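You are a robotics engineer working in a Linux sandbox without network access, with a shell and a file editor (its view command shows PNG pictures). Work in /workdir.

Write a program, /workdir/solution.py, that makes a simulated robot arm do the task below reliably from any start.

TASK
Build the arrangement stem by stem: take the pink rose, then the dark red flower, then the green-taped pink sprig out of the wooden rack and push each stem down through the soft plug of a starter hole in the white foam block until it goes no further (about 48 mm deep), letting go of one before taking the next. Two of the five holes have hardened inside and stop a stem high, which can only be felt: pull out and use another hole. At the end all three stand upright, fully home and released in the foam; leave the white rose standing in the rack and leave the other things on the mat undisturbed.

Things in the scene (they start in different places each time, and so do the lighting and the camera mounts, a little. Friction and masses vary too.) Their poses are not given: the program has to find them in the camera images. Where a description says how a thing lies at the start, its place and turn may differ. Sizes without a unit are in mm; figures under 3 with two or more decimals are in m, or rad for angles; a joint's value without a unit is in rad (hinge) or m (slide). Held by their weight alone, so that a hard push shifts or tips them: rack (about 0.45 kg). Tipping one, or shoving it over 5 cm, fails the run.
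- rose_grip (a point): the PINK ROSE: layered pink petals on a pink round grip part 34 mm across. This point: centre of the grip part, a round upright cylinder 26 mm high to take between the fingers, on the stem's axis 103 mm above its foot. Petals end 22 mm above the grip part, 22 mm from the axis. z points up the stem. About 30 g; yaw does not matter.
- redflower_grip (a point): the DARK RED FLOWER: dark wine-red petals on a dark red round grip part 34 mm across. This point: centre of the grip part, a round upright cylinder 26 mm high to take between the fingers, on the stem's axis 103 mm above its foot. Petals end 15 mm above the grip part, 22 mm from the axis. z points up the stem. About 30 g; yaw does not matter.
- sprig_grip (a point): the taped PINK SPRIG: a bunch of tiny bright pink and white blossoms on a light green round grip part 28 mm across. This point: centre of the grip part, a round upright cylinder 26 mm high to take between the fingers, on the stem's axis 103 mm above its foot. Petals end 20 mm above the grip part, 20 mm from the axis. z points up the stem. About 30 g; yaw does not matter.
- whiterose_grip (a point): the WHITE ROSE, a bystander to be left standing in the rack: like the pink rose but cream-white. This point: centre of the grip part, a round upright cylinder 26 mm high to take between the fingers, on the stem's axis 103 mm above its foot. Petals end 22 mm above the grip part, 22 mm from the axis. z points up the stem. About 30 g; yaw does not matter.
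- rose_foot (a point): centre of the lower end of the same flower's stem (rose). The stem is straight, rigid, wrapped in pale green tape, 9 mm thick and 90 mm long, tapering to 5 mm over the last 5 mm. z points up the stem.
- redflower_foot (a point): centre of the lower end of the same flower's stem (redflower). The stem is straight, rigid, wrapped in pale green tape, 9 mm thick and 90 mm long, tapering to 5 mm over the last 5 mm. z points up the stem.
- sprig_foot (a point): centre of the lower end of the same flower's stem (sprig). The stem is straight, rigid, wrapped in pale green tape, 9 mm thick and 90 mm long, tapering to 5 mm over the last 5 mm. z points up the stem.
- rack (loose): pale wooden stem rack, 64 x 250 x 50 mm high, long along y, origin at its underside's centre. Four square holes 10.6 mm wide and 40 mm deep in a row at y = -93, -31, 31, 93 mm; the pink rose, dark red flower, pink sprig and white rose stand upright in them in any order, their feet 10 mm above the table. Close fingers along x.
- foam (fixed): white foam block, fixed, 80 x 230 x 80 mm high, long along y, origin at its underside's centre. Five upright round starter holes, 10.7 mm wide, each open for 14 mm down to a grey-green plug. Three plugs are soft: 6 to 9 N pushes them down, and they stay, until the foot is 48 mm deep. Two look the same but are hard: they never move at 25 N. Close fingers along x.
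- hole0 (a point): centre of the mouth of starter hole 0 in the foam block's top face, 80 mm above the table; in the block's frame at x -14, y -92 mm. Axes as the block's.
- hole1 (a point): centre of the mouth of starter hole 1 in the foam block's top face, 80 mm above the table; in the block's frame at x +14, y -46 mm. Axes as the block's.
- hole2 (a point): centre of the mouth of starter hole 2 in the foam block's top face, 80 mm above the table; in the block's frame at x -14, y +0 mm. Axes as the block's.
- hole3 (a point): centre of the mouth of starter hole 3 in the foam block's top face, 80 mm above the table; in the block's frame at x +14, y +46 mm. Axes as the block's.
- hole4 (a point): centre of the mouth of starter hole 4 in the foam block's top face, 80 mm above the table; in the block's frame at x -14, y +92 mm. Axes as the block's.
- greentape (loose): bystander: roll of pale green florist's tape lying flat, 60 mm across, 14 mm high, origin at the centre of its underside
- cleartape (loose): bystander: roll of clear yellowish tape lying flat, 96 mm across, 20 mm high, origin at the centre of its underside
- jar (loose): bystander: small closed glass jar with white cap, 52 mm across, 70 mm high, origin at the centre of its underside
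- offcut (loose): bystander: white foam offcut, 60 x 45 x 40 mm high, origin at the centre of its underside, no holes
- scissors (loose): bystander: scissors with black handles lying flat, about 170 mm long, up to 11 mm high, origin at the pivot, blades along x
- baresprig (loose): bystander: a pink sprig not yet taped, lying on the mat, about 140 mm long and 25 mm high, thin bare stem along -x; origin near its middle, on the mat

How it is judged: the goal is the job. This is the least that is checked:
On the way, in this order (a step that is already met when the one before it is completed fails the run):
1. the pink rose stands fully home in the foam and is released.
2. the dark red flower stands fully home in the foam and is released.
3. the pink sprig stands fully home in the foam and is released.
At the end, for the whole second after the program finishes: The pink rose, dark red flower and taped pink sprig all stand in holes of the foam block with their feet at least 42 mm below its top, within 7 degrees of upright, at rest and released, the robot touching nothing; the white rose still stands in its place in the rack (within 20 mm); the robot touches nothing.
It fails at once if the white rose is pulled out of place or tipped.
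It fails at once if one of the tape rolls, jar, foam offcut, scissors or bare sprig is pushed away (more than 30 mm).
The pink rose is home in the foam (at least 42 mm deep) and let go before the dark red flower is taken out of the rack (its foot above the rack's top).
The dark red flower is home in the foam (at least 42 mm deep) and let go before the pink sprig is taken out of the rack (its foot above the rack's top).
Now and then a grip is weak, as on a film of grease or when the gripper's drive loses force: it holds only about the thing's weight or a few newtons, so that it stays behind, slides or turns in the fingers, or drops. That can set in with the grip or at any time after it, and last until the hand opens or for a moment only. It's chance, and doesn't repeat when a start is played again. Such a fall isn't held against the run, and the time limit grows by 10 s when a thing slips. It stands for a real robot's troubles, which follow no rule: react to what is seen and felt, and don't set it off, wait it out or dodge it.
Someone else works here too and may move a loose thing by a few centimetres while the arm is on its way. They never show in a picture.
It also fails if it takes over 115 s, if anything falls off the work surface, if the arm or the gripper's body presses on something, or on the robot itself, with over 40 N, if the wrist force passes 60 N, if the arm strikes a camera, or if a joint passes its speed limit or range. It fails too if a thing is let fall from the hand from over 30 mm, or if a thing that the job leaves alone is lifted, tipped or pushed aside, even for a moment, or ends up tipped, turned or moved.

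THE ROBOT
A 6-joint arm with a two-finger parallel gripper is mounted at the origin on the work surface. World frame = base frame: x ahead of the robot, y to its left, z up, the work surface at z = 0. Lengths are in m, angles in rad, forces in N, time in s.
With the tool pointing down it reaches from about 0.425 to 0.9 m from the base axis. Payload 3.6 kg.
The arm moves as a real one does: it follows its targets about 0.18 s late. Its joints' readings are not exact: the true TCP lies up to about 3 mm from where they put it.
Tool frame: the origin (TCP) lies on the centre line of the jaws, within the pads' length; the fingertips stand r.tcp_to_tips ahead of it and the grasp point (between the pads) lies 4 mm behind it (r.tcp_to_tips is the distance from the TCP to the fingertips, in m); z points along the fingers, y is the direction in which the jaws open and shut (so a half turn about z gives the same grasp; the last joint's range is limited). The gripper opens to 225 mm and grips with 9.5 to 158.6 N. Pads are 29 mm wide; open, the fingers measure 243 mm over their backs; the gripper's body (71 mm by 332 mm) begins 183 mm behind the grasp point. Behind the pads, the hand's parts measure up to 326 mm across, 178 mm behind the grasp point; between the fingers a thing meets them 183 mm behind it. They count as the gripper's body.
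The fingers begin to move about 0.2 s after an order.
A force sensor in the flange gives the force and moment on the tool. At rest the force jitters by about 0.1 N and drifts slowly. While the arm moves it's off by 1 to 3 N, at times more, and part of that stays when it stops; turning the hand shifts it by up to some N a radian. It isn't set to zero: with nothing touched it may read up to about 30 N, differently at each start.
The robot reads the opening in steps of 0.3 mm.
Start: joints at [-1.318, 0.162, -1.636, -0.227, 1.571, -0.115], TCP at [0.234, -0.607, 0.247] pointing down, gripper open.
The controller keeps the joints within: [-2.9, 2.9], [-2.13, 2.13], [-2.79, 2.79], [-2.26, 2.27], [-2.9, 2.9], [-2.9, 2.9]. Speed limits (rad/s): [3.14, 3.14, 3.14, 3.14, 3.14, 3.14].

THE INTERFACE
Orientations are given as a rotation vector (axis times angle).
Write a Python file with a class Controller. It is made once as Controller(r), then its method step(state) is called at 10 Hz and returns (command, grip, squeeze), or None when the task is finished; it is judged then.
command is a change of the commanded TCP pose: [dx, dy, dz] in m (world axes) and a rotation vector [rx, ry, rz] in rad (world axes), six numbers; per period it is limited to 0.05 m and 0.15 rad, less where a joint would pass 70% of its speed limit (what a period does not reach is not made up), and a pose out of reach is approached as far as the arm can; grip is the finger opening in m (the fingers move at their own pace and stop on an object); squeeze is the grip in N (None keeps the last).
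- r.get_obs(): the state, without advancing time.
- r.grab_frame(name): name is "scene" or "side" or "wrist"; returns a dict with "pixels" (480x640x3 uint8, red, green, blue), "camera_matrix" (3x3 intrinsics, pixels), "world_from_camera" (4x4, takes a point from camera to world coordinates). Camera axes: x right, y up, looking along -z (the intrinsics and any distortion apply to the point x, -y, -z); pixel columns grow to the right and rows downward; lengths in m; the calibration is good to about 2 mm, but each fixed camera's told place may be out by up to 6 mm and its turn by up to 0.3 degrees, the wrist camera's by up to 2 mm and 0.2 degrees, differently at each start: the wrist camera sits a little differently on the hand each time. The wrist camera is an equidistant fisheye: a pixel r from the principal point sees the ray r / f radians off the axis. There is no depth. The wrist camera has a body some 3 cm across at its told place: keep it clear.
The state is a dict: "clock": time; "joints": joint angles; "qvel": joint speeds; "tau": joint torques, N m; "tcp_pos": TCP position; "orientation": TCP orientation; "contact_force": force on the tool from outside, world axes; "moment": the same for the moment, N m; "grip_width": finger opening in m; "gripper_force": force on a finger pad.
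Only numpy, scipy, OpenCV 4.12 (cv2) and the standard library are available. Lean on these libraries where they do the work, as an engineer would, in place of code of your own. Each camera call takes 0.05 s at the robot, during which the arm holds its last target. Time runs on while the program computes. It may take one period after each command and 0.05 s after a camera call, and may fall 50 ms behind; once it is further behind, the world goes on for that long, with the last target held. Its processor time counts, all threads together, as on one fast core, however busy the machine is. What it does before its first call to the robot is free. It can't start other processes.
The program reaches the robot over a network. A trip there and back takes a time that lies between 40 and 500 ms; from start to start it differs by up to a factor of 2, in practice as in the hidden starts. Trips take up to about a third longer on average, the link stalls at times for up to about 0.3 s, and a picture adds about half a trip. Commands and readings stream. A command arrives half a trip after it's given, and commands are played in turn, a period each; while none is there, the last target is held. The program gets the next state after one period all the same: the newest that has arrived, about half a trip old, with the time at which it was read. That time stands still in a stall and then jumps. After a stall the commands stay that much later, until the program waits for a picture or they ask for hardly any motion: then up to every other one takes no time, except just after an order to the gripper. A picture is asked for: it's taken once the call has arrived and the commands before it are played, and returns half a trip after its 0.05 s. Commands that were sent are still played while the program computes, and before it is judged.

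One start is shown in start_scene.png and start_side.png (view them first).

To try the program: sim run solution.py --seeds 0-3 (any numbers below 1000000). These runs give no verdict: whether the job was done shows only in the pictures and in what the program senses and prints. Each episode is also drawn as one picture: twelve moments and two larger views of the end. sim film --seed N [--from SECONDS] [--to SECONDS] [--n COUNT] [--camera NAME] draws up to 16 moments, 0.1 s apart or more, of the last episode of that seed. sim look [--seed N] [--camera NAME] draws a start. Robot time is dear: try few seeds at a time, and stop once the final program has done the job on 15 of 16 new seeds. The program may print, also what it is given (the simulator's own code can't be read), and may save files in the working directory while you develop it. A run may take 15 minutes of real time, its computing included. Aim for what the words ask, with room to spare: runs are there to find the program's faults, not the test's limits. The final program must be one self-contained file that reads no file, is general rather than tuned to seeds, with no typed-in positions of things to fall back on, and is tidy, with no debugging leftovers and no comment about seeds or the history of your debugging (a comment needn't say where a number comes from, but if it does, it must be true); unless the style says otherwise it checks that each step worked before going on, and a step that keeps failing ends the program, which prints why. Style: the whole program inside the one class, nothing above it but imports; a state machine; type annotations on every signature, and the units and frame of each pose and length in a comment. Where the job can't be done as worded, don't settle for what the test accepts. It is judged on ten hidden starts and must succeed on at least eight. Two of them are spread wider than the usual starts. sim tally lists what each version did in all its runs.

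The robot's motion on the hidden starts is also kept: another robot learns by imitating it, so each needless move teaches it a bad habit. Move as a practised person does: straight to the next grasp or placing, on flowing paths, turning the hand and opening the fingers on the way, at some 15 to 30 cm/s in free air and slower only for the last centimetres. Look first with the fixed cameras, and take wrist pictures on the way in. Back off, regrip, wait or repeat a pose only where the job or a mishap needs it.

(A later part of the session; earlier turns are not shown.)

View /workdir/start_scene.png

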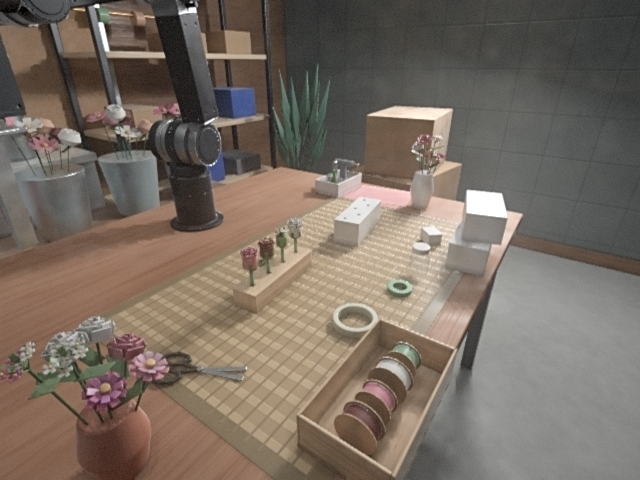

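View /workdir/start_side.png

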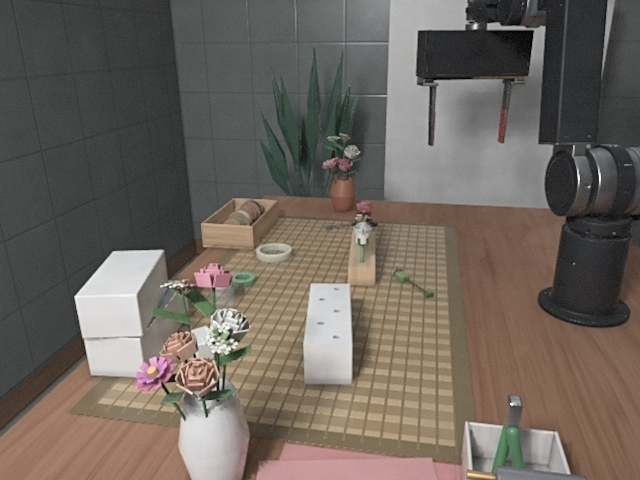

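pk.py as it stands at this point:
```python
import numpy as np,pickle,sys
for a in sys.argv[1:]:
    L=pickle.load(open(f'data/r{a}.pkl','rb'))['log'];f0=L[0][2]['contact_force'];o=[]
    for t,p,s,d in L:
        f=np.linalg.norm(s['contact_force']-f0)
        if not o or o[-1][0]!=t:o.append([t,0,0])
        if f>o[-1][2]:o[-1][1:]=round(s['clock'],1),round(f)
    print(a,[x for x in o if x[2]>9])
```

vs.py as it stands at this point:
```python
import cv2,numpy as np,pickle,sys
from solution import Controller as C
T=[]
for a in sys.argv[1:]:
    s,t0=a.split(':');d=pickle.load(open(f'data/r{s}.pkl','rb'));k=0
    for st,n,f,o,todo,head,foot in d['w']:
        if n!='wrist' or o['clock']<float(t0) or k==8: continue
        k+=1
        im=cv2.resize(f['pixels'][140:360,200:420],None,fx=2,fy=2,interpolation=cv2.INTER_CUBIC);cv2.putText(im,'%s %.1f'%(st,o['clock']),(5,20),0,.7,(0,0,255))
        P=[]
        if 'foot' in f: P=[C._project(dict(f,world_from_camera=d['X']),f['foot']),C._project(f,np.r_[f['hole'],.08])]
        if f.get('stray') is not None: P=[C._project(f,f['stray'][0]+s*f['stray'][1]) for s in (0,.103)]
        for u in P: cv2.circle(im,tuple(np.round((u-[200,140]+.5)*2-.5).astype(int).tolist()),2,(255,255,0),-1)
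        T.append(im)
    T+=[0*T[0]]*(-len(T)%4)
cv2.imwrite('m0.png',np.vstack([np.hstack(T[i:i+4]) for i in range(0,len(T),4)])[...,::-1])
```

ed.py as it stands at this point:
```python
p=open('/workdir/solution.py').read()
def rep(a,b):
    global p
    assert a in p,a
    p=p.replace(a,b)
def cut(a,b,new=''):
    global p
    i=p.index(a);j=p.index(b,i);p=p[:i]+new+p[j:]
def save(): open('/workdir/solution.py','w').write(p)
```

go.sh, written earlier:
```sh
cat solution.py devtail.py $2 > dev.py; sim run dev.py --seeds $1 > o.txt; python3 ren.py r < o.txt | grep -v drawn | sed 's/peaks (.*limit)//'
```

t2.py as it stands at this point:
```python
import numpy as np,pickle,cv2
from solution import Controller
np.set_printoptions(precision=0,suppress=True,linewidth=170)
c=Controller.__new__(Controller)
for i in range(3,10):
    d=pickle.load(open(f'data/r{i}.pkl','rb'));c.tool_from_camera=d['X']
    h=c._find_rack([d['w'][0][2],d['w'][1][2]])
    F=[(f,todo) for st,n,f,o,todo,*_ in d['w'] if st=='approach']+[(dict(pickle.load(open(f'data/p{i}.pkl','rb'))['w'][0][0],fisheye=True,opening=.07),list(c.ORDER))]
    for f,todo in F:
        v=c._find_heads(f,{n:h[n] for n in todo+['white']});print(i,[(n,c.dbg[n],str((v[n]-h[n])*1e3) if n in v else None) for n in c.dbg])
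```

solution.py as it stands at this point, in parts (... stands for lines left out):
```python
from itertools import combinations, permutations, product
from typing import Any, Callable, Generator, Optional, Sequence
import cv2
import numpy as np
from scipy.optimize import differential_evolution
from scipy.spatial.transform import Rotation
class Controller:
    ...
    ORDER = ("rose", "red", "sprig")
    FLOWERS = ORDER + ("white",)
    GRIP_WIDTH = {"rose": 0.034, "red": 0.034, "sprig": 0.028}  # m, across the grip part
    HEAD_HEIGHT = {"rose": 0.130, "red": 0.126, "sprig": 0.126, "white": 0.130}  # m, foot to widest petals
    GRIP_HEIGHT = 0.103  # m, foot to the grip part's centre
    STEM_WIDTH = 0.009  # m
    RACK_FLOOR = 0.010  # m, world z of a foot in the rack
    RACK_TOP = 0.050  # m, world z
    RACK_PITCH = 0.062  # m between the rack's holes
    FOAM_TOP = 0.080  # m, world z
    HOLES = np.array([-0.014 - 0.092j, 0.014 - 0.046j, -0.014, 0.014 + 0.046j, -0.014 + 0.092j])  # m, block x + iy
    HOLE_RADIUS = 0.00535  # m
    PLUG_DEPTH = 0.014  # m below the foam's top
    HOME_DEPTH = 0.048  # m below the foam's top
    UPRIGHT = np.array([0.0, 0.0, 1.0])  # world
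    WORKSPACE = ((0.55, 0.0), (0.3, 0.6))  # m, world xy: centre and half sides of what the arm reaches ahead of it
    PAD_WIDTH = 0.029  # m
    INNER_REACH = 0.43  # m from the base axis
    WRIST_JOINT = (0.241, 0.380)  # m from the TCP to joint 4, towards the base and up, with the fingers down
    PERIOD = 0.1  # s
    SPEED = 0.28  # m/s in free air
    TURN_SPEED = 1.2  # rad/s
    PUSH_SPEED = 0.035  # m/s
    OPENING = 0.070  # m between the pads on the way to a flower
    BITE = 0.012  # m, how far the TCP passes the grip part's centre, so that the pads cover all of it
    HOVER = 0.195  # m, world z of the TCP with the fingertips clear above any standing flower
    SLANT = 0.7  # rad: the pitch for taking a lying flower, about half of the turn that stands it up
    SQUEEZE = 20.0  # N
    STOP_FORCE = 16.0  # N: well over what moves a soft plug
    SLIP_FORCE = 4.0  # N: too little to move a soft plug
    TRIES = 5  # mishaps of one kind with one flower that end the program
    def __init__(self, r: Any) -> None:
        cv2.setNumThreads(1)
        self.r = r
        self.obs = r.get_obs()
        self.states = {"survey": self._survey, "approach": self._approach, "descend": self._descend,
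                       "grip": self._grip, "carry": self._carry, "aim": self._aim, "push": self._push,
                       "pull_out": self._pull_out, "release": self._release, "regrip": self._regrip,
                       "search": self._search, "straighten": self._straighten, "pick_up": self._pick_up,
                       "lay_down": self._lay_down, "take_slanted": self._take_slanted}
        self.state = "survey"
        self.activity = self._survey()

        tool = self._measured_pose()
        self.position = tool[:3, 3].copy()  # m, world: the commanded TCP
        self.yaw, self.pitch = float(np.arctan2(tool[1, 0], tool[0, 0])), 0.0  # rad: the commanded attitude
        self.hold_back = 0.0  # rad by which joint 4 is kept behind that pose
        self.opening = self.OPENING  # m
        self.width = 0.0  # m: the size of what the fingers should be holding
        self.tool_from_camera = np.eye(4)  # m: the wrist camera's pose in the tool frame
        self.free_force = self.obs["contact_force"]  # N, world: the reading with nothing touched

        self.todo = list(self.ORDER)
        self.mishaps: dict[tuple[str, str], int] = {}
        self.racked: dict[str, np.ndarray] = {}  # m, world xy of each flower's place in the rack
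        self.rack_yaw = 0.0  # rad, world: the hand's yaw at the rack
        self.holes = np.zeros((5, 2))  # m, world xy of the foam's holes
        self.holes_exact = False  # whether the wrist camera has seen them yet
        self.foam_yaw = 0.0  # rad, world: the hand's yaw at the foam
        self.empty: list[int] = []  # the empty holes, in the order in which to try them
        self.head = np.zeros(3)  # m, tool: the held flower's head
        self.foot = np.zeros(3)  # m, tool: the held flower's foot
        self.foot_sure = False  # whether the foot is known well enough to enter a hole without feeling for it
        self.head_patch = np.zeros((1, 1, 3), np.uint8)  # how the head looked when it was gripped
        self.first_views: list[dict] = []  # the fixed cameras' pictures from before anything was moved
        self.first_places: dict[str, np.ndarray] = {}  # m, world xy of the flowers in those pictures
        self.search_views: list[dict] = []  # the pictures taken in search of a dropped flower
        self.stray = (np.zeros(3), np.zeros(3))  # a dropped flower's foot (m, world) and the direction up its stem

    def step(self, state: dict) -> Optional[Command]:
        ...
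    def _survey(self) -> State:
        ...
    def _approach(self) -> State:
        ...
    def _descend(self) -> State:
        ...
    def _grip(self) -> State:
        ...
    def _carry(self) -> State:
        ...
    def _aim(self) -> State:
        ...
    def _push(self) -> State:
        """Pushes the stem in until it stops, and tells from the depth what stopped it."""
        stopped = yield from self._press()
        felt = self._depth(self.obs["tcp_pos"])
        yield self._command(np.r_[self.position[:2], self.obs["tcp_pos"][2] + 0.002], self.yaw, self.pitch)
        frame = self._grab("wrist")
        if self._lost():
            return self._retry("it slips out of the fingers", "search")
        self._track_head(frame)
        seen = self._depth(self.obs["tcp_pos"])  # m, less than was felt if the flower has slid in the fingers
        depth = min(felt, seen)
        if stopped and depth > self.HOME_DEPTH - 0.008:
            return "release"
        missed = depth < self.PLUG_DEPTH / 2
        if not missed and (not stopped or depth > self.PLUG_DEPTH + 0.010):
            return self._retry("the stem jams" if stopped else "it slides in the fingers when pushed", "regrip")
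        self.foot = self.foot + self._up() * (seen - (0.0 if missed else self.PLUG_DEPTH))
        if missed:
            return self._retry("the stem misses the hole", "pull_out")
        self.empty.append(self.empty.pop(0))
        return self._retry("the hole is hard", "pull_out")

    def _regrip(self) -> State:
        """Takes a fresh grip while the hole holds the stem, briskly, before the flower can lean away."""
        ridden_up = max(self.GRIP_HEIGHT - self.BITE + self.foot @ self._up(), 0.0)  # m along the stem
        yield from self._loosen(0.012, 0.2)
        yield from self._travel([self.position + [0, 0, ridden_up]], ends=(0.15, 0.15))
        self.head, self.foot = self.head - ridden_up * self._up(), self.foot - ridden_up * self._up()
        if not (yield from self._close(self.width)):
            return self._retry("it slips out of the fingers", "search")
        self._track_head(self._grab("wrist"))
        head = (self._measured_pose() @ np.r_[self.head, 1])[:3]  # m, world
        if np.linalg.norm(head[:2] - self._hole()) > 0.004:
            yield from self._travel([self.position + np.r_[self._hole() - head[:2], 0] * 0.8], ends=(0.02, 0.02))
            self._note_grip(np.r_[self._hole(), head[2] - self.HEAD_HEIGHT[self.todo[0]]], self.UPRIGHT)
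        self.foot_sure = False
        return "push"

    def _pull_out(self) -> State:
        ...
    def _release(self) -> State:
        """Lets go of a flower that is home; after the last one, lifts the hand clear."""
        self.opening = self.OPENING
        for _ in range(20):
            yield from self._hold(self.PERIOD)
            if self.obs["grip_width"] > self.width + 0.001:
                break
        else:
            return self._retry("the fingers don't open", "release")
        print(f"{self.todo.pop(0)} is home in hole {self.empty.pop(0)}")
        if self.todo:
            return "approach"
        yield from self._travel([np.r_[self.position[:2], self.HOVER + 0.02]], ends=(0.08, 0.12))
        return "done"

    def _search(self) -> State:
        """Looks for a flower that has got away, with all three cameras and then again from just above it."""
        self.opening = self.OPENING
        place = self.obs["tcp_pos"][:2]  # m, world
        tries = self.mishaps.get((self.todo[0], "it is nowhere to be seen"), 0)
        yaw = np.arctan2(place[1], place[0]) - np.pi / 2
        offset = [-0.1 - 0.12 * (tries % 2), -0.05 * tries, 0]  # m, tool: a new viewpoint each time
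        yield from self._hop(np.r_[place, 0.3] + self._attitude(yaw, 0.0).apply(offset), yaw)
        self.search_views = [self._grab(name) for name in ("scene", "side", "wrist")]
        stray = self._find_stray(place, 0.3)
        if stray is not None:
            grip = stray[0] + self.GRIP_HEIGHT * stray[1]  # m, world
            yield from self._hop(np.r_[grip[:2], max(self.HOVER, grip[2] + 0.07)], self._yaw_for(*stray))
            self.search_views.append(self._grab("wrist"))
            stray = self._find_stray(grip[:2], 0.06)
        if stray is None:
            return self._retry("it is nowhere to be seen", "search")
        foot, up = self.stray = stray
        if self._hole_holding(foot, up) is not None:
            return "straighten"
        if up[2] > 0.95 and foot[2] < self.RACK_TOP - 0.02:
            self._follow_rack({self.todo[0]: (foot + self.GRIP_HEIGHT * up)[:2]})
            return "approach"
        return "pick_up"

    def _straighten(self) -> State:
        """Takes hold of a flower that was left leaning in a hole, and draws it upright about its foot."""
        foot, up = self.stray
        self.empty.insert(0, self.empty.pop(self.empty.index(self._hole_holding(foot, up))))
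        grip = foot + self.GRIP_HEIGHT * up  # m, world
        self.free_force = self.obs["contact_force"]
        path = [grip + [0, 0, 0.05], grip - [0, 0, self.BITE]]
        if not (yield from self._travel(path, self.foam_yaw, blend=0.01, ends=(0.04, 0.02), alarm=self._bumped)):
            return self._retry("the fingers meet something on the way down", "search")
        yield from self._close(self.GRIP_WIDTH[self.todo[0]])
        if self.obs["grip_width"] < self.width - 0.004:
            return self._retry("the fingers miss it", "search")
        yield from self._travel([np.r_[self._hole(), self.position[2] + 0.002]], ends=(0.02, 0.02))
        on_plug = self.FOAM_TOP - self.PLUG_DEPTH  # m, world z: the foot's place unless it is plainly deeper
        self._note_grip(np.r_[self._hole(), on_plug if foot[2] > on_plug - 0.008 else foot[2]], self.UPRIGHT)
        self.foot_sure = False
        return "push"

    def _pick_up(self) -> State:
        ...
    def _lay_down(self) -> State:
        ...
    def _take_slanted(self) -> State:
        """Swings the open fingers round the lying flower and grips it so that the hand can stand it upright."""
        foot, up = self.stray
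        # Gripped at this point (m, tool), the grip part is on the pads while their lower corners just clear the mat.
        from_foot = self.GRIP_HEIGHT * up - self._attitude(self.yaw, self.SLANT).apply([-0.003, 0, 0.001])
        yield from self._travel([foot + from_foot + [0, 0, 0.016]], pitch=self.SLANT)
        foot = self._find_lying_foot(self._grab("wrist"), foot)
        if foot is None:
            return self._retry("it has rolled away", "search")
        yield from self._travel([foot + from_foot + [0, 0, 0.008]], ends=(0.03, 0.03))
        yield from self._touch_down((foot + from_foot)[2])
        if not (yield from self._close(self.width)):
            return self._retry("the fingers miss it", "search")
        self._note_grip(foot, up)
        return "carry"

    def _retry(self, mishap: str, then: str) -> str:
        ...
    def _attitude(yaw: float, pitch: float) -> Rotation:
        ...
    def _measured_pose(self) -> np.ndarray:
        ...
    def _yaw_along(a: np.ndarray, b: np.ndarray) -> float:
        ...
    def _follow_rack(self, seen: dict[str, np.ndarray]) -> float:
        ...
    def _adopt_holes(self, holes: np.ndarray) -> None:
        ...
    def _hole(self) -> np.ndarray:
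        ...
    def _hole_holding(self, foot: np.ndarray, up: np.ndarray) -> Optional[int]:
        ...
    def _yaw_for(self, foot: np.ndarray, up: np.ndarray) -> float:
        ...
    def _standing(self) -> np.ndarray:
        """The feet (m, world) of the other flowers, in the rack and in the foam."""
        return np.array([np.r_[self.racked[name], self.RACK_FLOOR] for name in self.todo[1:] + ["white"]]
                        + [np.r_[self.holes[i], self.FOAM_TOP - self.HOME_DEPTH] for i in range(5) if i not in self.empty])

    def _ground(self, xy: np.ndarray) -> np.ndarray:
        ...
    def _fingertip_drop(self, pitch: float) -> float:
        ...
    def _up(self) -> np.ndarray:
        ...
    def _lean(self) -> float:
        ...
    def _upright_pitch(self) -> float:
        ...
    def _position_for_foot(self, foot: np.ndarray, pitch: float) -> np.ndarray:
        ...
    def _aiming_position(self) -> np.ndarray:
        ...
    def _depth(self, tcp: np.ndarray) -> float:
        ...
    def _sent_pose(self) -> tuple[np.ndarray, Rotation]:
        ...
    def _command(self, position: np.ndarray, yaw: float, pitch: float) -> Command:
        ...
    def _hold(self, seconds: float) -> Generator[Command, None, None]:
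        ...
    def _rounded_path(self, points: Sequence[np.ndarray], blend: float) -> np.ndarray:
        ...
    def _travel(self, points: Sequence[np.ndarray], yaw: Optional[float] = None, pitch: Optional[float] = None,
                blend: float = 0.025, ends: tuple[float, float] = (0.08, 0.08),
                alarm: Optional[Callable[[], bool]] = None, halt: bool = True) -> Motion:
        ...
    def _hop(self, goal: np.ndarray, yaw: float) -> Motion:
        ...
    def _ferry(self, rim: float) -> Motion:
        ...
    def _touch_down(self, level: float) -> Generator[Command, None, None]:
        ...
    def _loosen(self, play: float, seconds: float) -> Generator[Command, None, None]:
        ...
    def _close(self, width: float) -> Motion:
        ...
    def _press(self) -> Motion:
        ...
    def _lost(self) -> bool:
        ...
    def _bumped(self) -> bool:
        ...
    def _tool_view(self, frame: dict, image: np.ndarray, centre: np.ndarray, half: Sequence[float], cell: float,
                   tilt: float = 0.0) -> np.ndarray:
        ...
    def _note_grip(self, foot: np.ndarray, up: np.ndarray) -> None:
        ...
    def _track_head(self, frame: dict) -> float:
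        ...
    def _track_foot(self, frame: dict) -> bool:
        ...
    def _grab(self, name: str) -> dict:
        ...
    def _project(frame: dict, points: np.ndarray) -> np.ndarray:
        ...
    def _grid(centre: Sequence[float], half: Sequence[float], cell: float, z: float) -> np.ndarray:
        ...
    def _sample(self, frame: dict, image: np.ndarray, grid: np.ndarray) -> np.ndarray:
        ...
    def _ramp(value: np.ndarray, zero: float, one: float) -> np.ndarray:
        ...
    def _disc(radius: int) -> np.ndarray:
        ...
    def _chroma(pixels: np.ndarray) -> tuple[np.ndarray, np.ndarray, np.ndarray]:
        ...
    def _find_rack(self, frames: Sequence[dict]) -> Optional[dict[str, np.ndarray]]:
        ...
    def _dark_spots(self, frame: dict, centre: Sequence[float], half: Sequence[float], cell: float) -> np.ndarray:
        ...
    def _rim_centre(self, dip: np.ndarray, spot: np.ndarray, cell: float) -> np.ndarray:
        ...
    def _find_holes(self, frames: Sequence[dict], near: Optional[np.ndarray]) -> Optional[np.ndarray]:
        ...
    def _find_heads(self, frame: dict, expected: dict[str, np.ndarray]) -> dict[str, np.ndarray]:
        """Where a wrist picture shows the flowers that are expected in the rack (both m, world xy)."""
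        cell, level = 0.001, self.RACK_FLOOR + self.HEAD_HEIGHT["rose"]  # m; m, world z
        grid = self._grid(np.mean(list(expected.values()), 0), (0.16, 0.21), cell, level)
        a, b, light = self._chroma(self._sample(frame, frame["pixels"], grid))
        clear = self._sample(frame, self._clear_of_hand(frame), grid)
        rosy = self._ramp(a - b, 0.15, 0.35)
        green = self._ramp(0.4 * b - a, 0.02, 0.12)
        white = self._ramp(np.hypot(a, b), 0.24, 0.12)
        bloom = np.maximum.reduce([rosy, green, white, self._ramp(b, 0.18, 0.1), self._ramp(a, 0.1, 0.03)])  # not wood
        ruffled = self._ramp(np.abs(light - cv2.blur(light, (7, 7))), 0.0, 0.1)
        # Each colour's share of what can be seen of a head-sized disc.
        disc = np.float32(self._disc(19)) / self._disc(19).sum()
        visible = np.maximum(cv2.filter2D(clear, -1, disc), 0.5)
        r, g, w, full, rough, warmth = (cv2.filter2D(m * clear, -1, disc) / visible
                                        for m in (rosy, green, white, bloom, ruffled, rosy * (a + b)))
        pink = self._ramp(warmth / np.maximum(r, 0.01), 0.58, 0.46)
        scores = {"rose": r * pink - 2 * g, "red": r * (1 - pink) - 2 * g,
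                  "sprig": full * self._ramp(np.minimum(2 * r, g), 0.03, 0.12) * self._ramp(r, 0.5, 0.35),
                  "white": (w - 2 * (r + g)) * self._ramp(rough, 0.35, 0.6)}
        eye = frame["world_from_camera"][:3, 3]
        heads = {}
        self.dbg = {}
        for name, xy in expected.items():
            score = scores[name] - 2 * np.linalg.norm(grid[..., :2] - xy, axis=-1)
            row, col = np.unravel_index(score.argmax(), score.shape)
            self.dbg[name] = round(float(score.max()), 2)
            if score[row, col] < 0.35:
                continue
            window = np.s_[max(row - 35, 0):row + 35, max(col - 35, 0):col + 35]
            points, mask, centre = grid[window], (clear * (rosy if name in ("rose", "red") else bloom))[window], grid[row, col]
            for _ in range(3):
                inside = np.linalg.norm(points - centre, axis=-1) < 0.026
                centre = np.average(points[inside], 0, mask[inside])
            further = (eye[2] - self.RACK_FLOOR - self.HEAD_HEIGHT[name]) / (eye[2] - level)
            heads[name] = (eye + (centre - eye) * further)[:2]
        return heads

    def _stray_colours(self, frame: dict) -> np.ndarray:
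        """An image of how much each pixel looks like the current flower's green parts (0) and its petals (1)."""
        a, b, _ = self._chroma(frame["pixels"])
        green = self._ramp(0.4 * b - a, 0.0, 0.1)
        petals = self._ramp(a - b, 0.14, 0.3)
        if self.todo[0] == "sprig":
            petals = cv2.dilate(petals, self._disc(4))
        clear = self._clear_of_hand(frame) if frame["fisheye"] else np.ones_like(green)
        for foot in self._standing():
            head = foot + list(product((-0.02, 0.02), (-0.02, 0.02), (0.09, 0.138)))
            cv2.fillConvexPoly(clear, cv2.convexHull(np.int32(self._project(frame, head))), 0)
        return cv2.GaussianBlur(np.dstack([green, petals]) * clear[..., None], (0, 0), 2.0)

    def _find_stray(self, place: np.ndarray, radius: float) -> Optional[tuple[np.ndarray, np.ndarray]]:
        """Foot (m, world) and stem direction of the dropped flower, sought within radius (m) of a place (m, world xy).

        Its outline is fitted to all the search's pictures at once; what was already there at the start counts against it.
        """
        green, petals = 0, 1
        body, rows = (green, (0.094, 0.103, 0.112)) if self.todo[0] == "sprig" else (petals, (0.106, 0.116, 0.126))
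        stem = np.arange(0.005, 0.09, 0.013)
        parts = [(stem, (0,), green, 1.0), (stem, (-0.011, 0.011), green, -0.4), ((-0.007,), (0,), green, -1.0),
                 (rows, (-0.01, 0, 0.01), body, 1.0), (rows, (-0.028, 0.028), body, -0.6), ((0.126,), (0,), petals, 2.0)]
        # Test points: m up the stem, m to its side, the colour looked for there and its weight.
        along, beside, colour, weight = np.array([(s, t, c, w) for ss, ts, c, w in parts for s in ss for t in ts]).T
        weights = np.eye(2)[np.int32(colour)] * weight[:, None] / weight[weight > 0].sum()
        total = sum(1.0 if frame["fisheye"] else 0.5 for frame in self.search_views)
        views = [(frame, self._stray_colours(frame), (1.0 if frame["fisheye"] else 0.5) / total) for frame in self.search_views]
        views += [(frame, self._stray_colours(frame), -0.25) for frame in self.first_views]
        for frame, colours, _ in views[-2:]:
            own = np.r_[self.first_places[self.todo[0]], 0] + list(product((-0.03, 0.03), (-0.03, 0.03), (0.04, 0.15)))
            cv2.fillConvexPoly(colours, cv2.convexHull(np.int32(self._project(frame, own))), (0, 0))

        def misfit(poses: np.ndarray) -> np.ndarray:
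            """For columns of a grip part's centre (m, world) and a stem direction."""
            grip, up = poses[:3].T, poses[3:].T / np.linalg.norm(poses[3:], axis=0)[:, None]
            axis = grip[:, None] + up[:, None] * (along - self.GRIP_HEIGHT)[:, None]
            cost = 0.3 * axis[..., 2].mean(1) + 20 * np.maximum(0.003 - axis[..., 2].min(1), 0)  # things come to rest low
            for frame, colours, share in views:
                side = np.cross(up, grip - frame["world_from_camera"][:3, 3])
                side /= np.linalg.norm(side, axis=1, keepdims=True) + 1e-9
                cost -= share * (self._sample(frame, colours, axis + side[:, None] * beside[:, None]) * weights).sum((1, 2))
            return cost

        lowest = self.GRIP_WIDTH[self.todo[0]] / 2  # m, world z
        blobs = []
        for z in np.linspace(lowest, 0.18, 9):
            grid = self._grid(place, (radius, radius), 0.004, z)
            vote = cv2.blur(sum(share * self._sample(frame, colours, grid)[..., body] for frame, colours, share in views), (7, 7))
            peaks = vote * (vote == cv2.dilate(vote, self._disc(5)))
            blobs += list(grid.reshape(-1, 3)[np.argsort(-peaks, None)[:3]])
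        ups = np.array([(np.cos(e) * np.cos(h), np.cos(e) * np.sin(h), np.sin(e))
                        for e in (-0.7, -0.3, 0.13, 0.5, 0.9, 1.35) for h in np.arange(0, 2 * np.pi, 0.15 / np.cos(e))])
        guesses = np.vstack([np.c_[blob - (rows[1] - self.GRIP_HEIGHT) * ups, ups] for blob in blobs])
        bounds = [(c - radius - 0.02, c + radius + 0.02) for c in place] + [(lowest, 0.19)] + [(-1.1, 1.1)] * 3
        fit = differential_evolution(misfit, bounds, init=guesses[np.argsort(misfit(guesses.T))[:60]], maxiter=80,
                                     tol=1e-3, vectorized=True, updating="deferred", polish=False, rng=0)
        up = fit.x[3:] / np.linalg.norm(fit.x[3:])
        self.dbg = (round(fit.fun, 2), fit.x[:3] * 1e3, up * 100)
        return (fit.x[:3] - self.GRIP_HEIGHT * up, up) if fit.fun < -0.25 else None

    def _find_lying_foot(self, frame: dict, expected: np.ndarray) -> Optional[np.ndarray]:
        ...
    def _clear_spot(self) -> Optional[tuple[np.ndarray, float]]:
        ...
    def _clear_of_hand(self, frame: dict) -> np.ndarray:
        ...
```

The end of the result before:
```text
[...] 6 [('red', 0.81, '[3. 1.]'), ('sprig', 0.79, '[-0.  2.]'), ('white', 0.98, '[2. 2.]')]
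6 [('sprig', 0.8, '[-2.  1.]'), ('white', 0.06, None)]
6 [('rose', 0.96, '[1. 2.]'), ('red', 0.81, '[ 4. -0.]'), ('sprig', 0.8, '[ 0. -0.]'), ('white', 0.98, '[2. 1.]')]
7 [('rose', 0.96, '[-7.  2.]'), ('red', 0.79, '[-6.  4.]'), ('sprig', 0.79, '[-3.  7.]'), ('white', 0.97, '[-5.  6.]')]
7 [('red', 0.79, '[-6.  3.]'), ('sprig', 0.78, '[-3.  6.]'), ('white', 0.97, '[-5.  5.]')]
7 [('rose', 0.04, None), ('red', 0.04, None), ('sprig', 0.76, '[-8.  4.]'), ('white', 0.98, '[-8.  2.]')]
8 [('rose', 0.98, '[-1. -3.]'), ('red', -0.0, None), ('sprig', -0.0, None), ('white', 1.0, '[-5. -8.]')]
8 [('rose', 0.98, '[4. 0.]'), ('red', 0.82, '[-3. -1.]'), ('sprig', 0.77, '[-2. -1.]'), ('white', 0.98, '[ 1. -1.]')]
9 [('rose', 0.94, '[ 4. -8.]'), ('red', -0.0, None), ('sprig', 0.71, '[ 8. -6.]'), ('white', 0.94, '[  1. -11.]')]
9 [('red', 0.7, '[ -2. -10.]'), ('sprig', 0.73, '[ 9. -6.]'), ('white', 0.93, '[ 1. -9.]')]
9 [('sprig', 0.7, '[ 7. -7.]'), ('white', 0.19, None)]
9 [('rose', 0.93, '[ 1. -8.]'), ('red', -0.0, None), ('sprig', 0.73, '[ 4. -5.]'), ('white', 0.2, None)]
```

```bash
cd /workdir; sed -i 's/if score\[row, col\] < 0.35:/if score[row, col] < 0.42:/' solution.py; cat > inj_b.py <<'E'

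Dev=Controller
class Controller(Dev):
    n=0;done=False;moved=0
    def step(s,st):
        c=super().step(st)
        if c is None: return c
        if s.state=='pull_out' and not s.done: s.done=True; s.n=9; print('LEAVE')
        if s.n>0:
            s.n-=1; return c[0],s.width+.003,c[2]
        return c
    def _approach(s):
        if s.moved!=len(s.todo):
            s.moved=len(s.todo); a=int(s.w[0][2]['pixels'].sum())+2.2*s.moved
            d=.045*np.array([np.cos(a),np.sin(a)]); print('SHIFT',d*1e3)
            s.racked={n:p+d for n,p in s.racked.items()}
        return (yield from super()._approach())
E
bash go.sh 10-12 inj_b.py; python3 pk.py 10 11 12
```

```text
seed 10: ran (39.66 s, 1.1 s of it while the program computed)
  : {'wrist_N': 27.69, 'joint_speed': 0.26}
  printed:
    SHIFT [ 17.6 -41.4]
    0.0 approach | heads 0.91 [-15.1  30.6]
    trying again with rose: the rack has moved
    heads 0.97 [0.6 0.9]
    4.2 descend | 5.3 grip | 6.0 carry |    head (0.94, 0, 0) depth -37.8
       foot (0.97, 5.6) [-1.7 -0.7 91.5]
    8.4 aim | 9.4 push |    head (0.92, 0, -1) depth 49.2
    12.2 release | rose is home in hole 4
    SHIFT [-43.8  10.2]
    13.0 approach | heads 0.75 [43.5 -9.8]
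    trying again with red: the rack has moved
    heads 0.81 [-0.1  0.1]
    15.7 descend | 16.9 grip | 17.6 carry |    head (0.93, 0, 0) depth -40.3
       foot (0.96, 8.1) [-1.2 -1.3 91.6]
    20.0 aim | 21.0 push |    head (0.94, 0, -1) depth 49.1
    23.7 release | red is home in hole 3
    SHIFT [34.  29.5]
    24.5 approach | heads 0.7 [-34.  -27.6]
    trying again with sprig: the rack has moved
    heads 0.79 [-0.4 -0.3]
    27.4 descend | 28.6 grip | 29.4 carry |    head (0.9, 0, 0) depth -42.8
       foot (0.96, 6.0) [-0.1 -0.3 91.4]
    32.4 aim | 33.4 push |    head (0.87, 2, 1) depth 48.8
    36.0 release | sprig is home in hole 2
    37.4 done | KEY 95889964
seed 11: stopped at 28.40 s: the force at the wrist passed 60 N (28.4 s, 1.3 s of it while the program computed)
  : {'wrist_N': 61.79, 'joint_speed': 0.27}
  printed:
    SHIFT [44.7  5.1]
    0.0 approach | heads 0.6 [-41.1  10.3]
    trying again with rose: the rack has moved
    heads 0.95 [-9.7  0.2]
    4.2 descend | 5.4 grip | 6.1 carry |    head (0.89, 0, 0) depth -43.2
       foot (0.96, 7.3) [-1.4  2.  91.5]
    8.7 aim | 9.7 push |    head (0.89, -2, -1) depth 49.2
    12.5 release | rose is home in hole 4
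    SHIFT [-22.2 -39.1]
    13.2 approach | heads 0.72 [19.3 38.5]
    trying again with red: the rack has moved
    heads 0.81 [1.1 2. ]
    15.8 descend | 16.9 grip | 17.6 carry |    head (0.87, 0, 0) depth -36.9
       foot (0.96, 8.6) [-0.5  0.3 91.5]
    19.6 aim | 20.6 push |    head (0.86, 0, -1) depth 15.1
    trying again with red: the hole is hard
    22.0 pull_out | LEAVE
       head (0.35, 0, 0) depth -35.9
       foot (0.82, 5.2) [-20.5   0.3  90.4]
    23.4 aim | 24.2 push | trying again with red: it slips out of the fingers
    24.3 search |    stray (np.float64(-0.35), array([634.4, 165.7, 175.5]), array([-42. ,  88.2,  21.5]))
       stray (np.float64(-0.47), array([626. , 197.1,  37.7]), array([-37.1,  35. , -86. ]))
    27.2 pick_up | 
seed 12: ran (85.77 s, 2.77 s of it while the program computed)
  : {'wrist_N': 34.9, 'joint_speed': 0.42}
  printed:
    SHIFT [ 42.9 -13.6]
    0.0 approach | heads 0.68 [-52.3   5.6]
    trying again with rose: the rack has moved
    heads 0.97 [0.8 9.4]
    4.2 descend | 5.5 grip | 6.3 carry |    head (0.74, 0, 0) depth -40.6
       foot (0.97, 6.5) [-1.7  0.7 91.4]
    9.9 aim | 11.0 push |    head (0.7, 0, -1) depth 49.1
    13.9 release | rose is home in hole 4
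    SHIFT [-36.2 -26.7]
    14.9 approach | heads 0.78 [34.9 28.5]
    trying again with red: the rack has moved
    heads 0.86 [ 1.3 -1.1]
    18.8 descend | 20.1 grip | 20.9 carry |    head (0.52, 0, 0) depth -39.4
       foot (0.96, 7.1) [-1.7 -0.5 91.5]
    24.3 aim | 25.4 push |    head (0.51, 0, -1) depth 49.0
    28.2 release | red is home in hole 3
    SHIFT [-0.3 45. ]
    29.2 approach | heads 0.71 [  3.3 -45.8]
    trying again with sprig: the rack has moved
    heads 0.8 [-0.5 -0.2]
    32.3 descend | 33.7 grip | 34.5 carry |    head (0.52, -2, -1) depth -38.5
       foot (0.96, 7.3) [-0.9 -0.3 91.4]
    37.4 aim | 38.5 push |    head (0.53, 0, -1) depth 14.7
    trying again with sprig: the hole is hard
    39.7 pull_out | LEAVE
       head (0.35, 0, 0) depth -36.5
       foot (-0.0, 0.1) [-0.9 -0.2 90.7]
    41.2 aim | 42.2 push | trying again with sprig: it slips out of the fingers
    42.3 search |    stray (np.float64(-0.34), array([439.7, 265.7,  52.7]), array([-18.6,  14.4, -97.2]))
       stray (np.float64(-0.39), array([441. , 254.2, 113.6]), array([  1.9, -20.8,  97.8]))
    45.8 approach | heads 0.94 [ 5.3 18.1]
    48.4 descend | 49.7 grip | 50.5 carry |    head (0.35, 0, 0) depth -40.4
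       foot (0.91, 4.1) [13.5 -1.7 91.4]
    52.5 aim | 53.6 push |    head (0.35, 0, 0) depth 25.4
    trying again with sprig: it slides in the fingers when pushed
    55.9 regrip | trying again with sprig: it slips out of the fingers
    58.7 search |    stray (np.float64(-0.62), array([418.7, 177.4, 157.5]), array([-28. , -18.4,  94.2]))
       stray (np.float64(-0.61), array([423.9, 177.1, 153. ]), array([-23.9, -20.2,  95. ]))
    61.8 straighten | 64.9 push |    head (0.97, 2, -1) depth 25.1
    trying again with sprig: the stem jams
    65.6 regrip |    head (0.54, -36, 12) depth 56.6
    67.7 push | trying again with sprig: it slips out of the fingers
    68.2 search |    stray (np.float64(-0.59), array([460.4, 169.6, 151.8]), array([ 18.5, -26.8,  94.6]))
       stray (np.float64(-0.52), array([460.5, 172.2, 156.9]), array([ 21. , -23.7,  94.8]))
    72.2 straighten | 75.2 push |    head (0.92, 0, -1) depth 15.1
    trying again with sprig: the hole is hard
    76.1 pull_out |    head (0.86, -2, -1) depth -36.5
       foot (0.78, 3.2) [ 2.7 -5.  80.8]
    77.5 aim | 78.6 push |    head (0.85, 0, -1) depth 47.3
    81.5 release | sprig is home in hole 0
    83.2 done | KEY 100210836
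3 run
10 [['push', 12.1, 23], ['release', 12.8, 28], ['push', 23.6, 22], ['release', 24.2, 24], ['push', 35.9, 19], ['release', 36.6, 27]]
Traceback (most recent call last):
  File "/workdir/pk.py", line 3, in <module>
    L=pickle.load(open(f'data/r{a}.pkl','rb'))['log'];f0=L[0][2]['contact_force'];o=[]
                  ~~~~^^^^^^^^^^^^^^^^^^^^^^^
FileNotFoundError: [Errno 2] No such file or directory: 'data/r11.pkl'
```

```bash
cd /workdir; python3 vs.py 12:42 12:61
```

View /workdir/m0.png

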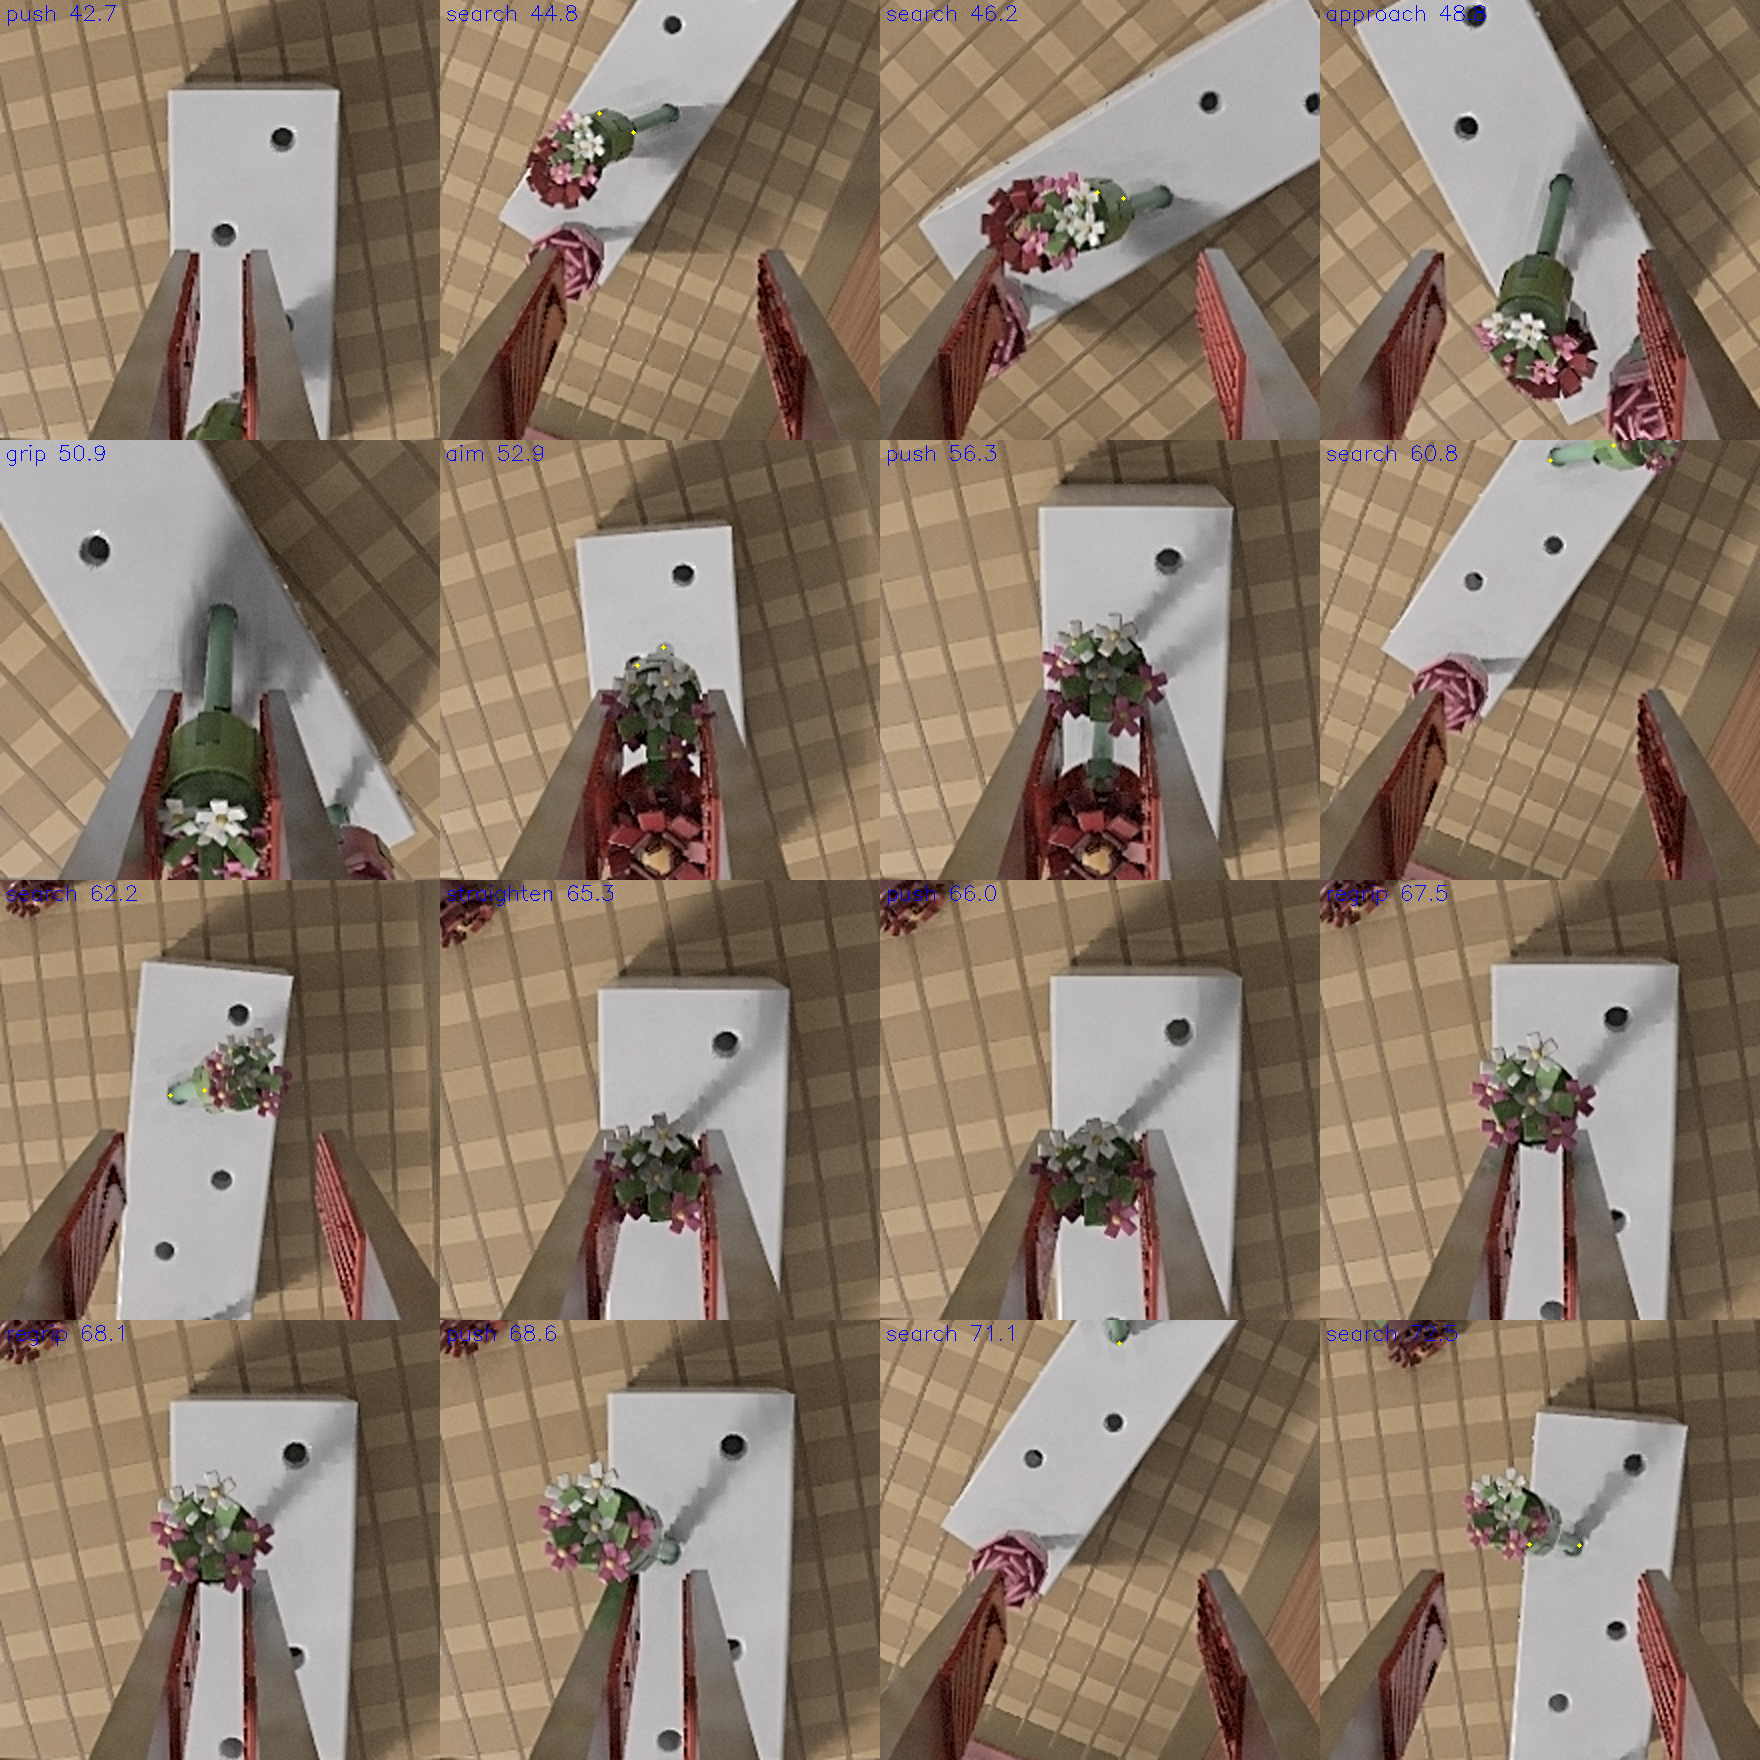

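```bash
cd /workdir; cat > e3.py <<'E'
from ed import *
rep('''        yield self._command(np.r_[self.position[:2], self.obs["tcp_pos"][2] + 0.002], self.yaw, self.pitch)
''','''        if stopped:
            yield self._command(np.r_[self.position[:2], self.obs["tcp_pos"][2] + 0.002], self.yaw, self.pitch)
''')
cut("        ridden_up = max(","        if not (yield from self._close(self.width)):\n            return self._retry(\"it slips",'''        at_home = self.position[2] - self.HOME_DEPTH + self._depth(self.position)  # m, world z of the TCP
        rise = max(self.FOAM_TOP + self._fingertip_drop(self.pitch) + 0.018 - at_home, 0.0)  # m
        yield from self._loosen(0.012, 0.2)
        if rise > 0:
            yield from self._travel([self.position + [0, 0, rise]], ends=(0.15, 0.15))
            self.head, self.foot = self.head - rise * self._up(), self.foot - rise * self._up()
''')
cut("        print(f\"{self.todo.pop(0)} is home","    def _search",'''        name, hole = self.todo.pop(0), self.empty.pop(0)
        self.planted[name] = self.holes[hole]
        print(f"{name} is home in hole {hole}")
        return "approach" if self.todo else "inspect"

    def _inspect(self) -> State:
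        """Lifts the hand clear and checks with the fixed cameras that all three flowers still stand."""
        yield from self._travel([np.r_[self.position[:2], self.HOVER + 0.02]], ends=(0.08, 0.12))
        frames = [self._grab("scene"), self._grab("side")]
        missing = [name for name in self.planted if not any(self._shows_planted(frame, name) for frame in frames)]
        print(f"giving up: no longer seen in the foam: {', '.join(missing)}" if missing else "all three stand in the foam")
        return "failed" if missing else "done"

''')
rep('"""Lets go of a flower that is home; after the last one, lifts the hand clear."""','"""Lets go of a flower that is home."""')
rep('"take_slanted": self._take_slanted}','"take_slanted": self._take_slanted, "inspect": self._inspect}')
rep("        self.head = np.zeros(3)","        self.planted: dict[str, np.ndarray] = {}  # m, world xy of the flowers in the foam\n        self.head = np.zeros(3)")
rep("[np.r_[self.holes[i], self.FOAM_TOP - self.HOME_DEPTH] for i in range(5) if i not in self.empty]","[np.r_[xy, self.FOAM_TOP - self.HOME_DEPTH] for xy in self.planted.values()]")
rep("    def _stray_colours",'''    def _shows_planted(self, frame: dict, name: str) -> bool:
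        """Whether a picture shows the colour of a planted flower where its head should be."""
        level = self.FOAM_TOP - self.HOME_DEPTH + (self.GRIP_HEIGHT if name == "sprig" else self.HEAD_HEIGHT[name] - 0.008)
        centre = self._project(frame, np.r_[self.planted[name], level])
        a, b, _ = self._chroma(cv2.getRectSubPix(frame["pixels"], (13, 13), centre.tolist()))
        return bool(np.mean(0.4 * b - a > 0.02 if name == "sprig" else a - b > 0.1) > 0.25)

    def _stray_colours''')
rep("if up[2] > 0.95 and foot[2] < self.RACK_TOP - 0.02:","if up[2] > 0.95 and foot[2] < self.RACK_TOP - 0.02 and np.linalg.norm(foot[:2] - self.racked[self.todo[0]]) < 0.02:")
rep("            self._follow_rack({self.todo[0]: (foot + self.GRIP_HEIGHT * up)[:2]})\n","")
cut("        grip = foot + self.GRIP_HEIGHT * up  # m, world\n        self.free_force","        if not (yield from self._travel(path, self.foam_yaw, blend=0.01",'''        mouth = np.r_[self._hole(), self.FOAM_TOP]  # m, world
        up = foot + self.GRIP_HEIGHT * up - mouth
        up /= np.linalg.norm(up)
        depth = max(self.FOAM_TOP - foot[2], self.PLUG_DEPTH) if up[2] > 0.99 else self.PLUG_DEPTH  # deeper, it can't lean
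        grip = mouth + (self.GRIP_HEIGHT - depth) * up  # m, world
        self.free_force = self.obs["contact_force"]
        path = [grip + [0, 0, 0.045], grip]  # no deeper: it may lean over a planted flower
''')
cut("        yield from self._travel([np.r_[self._hole(), self.position[2] + 0.002]]","        self.foot_sure = False\n        return \"push\"\n\n    def _pick_up",'''        yield from self._travel([mouth + (self.GRIP_HEIGHT - depth - 0.001) * self.UPRIGHT], ends=(0.02, 0.02))
        self._note_grip(mouth - depth * self.UPRIGHT, self.UPRIGHT)
''')
cut("        clear = self._clear_of_hand(frame) if frame[\"fisheye\"] else np.ones_like","        return cv2.GaussianBlur(np.dstack",'''        trust = np.ones_like(green)
        for foot in self._standing():
            head = foot + list(product((-0.02, 0.02), (-0.02, 0.02), (0.09, 0.138)))
            cv2.fillConvexPoly(trust, cv2.convexHull(np.int32(self._project(frame, head))), 0.6)
        if frame["fisheye"]:
            trust *= self._clear_of_hand(frame)
''')
rep("* clear[..., None], (0, 0), 2.0)","* trust[..., None], (0, 0), 2.0)")
rep("        def misfit(","""        sockets = np.vstack([self.holes[self.empty], self.racked[self.todo[0]]])  # m, world xy of the holes it may be in
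        cell = 0.002  # m
        plan = self._grid(place, (radius + 0.13, radius + 0.13), cell, 0.0)[..., :2]
        ground = np.float32(self._ground(plan))  # m, world z
        solid = ground.copy()  # the same, but for those holes and with the other flowers
        for xy, width, top in [(xy, 0.007, 0.0) for xy in sockets] + [(f[:2], 0.014, f[2] + 0.11) for f in self._standing()]:
            cv2.circle(solid, np.int32(np.round((xy - plan[0, 0]) / cell))[::-1].tolist(), round(width / cell), float(top), -1)
        stations = np.arange(0.0, 0.115, 0.008)  # m up the stem
        girth = np.where(stations > 0.09, self.GRIP_WIDTH[self.todo[0]], self.STEM_WIDTH) / 2  # m, radius at each

        def misfit(""")
cut("            cost = 0.3 * axis","            for frame, colours, share in views:\n                side",'''            core = grip[:, None] + up[:, None] * (stations - self.GRIP_HEIGHT)[:, None]
            underside = core[..., 2] - girth * np.hypot(up[:, :1], up[:, 1:2])
            cells = np.float32((core[..., :2] - plan[0, 0]) / cell)[..., ::-1]
            sunk = (cv2.remap(solid, cells, None, cv2.INTER_LINEAR) - underside).max(1)
            floating = (underside - cv2.remap(ground, cells, None, cv2.INTER_LINEAR)).min(1)
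            cost = 15 * np.clip(sunk - 0.001, 0, 0.02) + 8 * np.clip(floating, 0, 0.04) + 0.2 * core[..., 2].mean(1)
''')
rep("        bounds = [(c - radius","""        leans = np.array([(x, y, np.sqrt(1 - x * x - y * y)) for x, y in product(np.arange(-0.48, 0.5, 0.06), repeat=2)])
        feet = np.c_[sockets, [self.FOAM_TOP - self.PLUG_DEPTH] * len(self.empty) + [self.RACK_FLOOR]]
        guesses = np.vstack([guesses] + [np.c_[foot + (0.089, 0.089, self.GRIP_HEIGHT) * leans, leans]
                                         for foot in feet if np.abs(foot[:2] - place).max() < radius])
        bounds = [(c - radius""")
save()
E
python3 e3.py
cat > t3.py <<'E'
import numpy as np,pickle,cv2,time
from solution import Controller
np.set_printoptions(precision=0,suppress=True,linewidth=170)
c=Controller.__new__(Controller)
for i,pl,place,tm in ((7,[4],(.6,.1),99),(8,[],(.47,-.1),99),(9,[3,2],(.6,.05),99),(12,[4,3],(.44,.2),50)):
    d=pickle.load(open(f'data/r{i}.pkl','rb'));c.tool_from_camera=d['X']
    c.first_views=[d['w'][0][2],d['w'][1][2]];c.racked=c._find_rack(c.first_views);c.first_places=dict(c.racked);c.rack_yaw=c._yaw_along(c.racked['rose'],c.racked['white'])
    c.holes=d['holes'];c.planted={k:c.holes[k] for k in pl};c.empty=[k for k in range(5) if k not in pl]
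    F=[(f,todo) for st,n,f,o,todo,*_ in d['w'] if st=='search'][:4];c.todo=F[0][1]
    c.search_views=[f for f,_ in F[:3]];t=time.time();v=c._find_stray(np.array(place),.3);print(i,c.dbg,time.time()-t)
    c.search_views.append(F[3][0]);v=c._find_stray((v[0]+.103*v[1])[:2],.06);print(i,c.dbg,c._hole_holding(*v))
for i,pl in ((3,[4,2,0]),(4,[3,2,1]),(5,[2,1,0]),(6,[4,2,1]),(9,[3,2,1]),(10,[4,3,2]),(12,[4,3,0])):
    d=pickle.load(open(f'data/r{i}.pkl','rb'));c.planted={n:d['holes'][k] for n,k in zip(c.ORDER,pl)}
    print(i,[[c._shows_planted(d['w'][j][2],n) for j in(-3,-2)] for n in c.ORDER])
E
python3 t3.py
```

```text
7 (np.float64(-0.55), array([635., 153.,  17.]), array([44., 89., 10.])) 0.22803235054016113
7 (np.float64(-0.66), array([634., 153.,  17.]), array([44., 89.,  9.])) None
8 (np.float64(-0.68), array([ 465., -117.,   20.]), array([14., 98., 15.])) 0.20641779899597168
8 (np.float64(-0.77), array([ 465., -116.,   19.]), array([14., 98., 14.])) None
9 (np.float64(-0.55), array([608.,  32.,  23.]), array([-25.,  83., -50.])) 0.21183037757873535
9 (np.float64(-0.63), array([608.,  27.,  17.]), array([-25.,  75., -62.])) None
12 (np.float64(-0.4), array([448., 258., 154.]), array([27., 16., 95.])) 0.20145511627197266
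12 (np.float64(-0.48), array([445., 258., 139.]), array([28., 16., 95.])) 2
3 [[True, True], [True, True], [True, True]]
4 [[True, True], [True, True], [False, True]]
5 [[True, True], [True, True], [True, True]]
6 [[True, True], [True, False], [True, True]]
9 [[True, True], [True, True], [True, True]]
10 [[True, True], [True, True], [True, True]]
12 [[True, True], [True, True], [True, True]]
```

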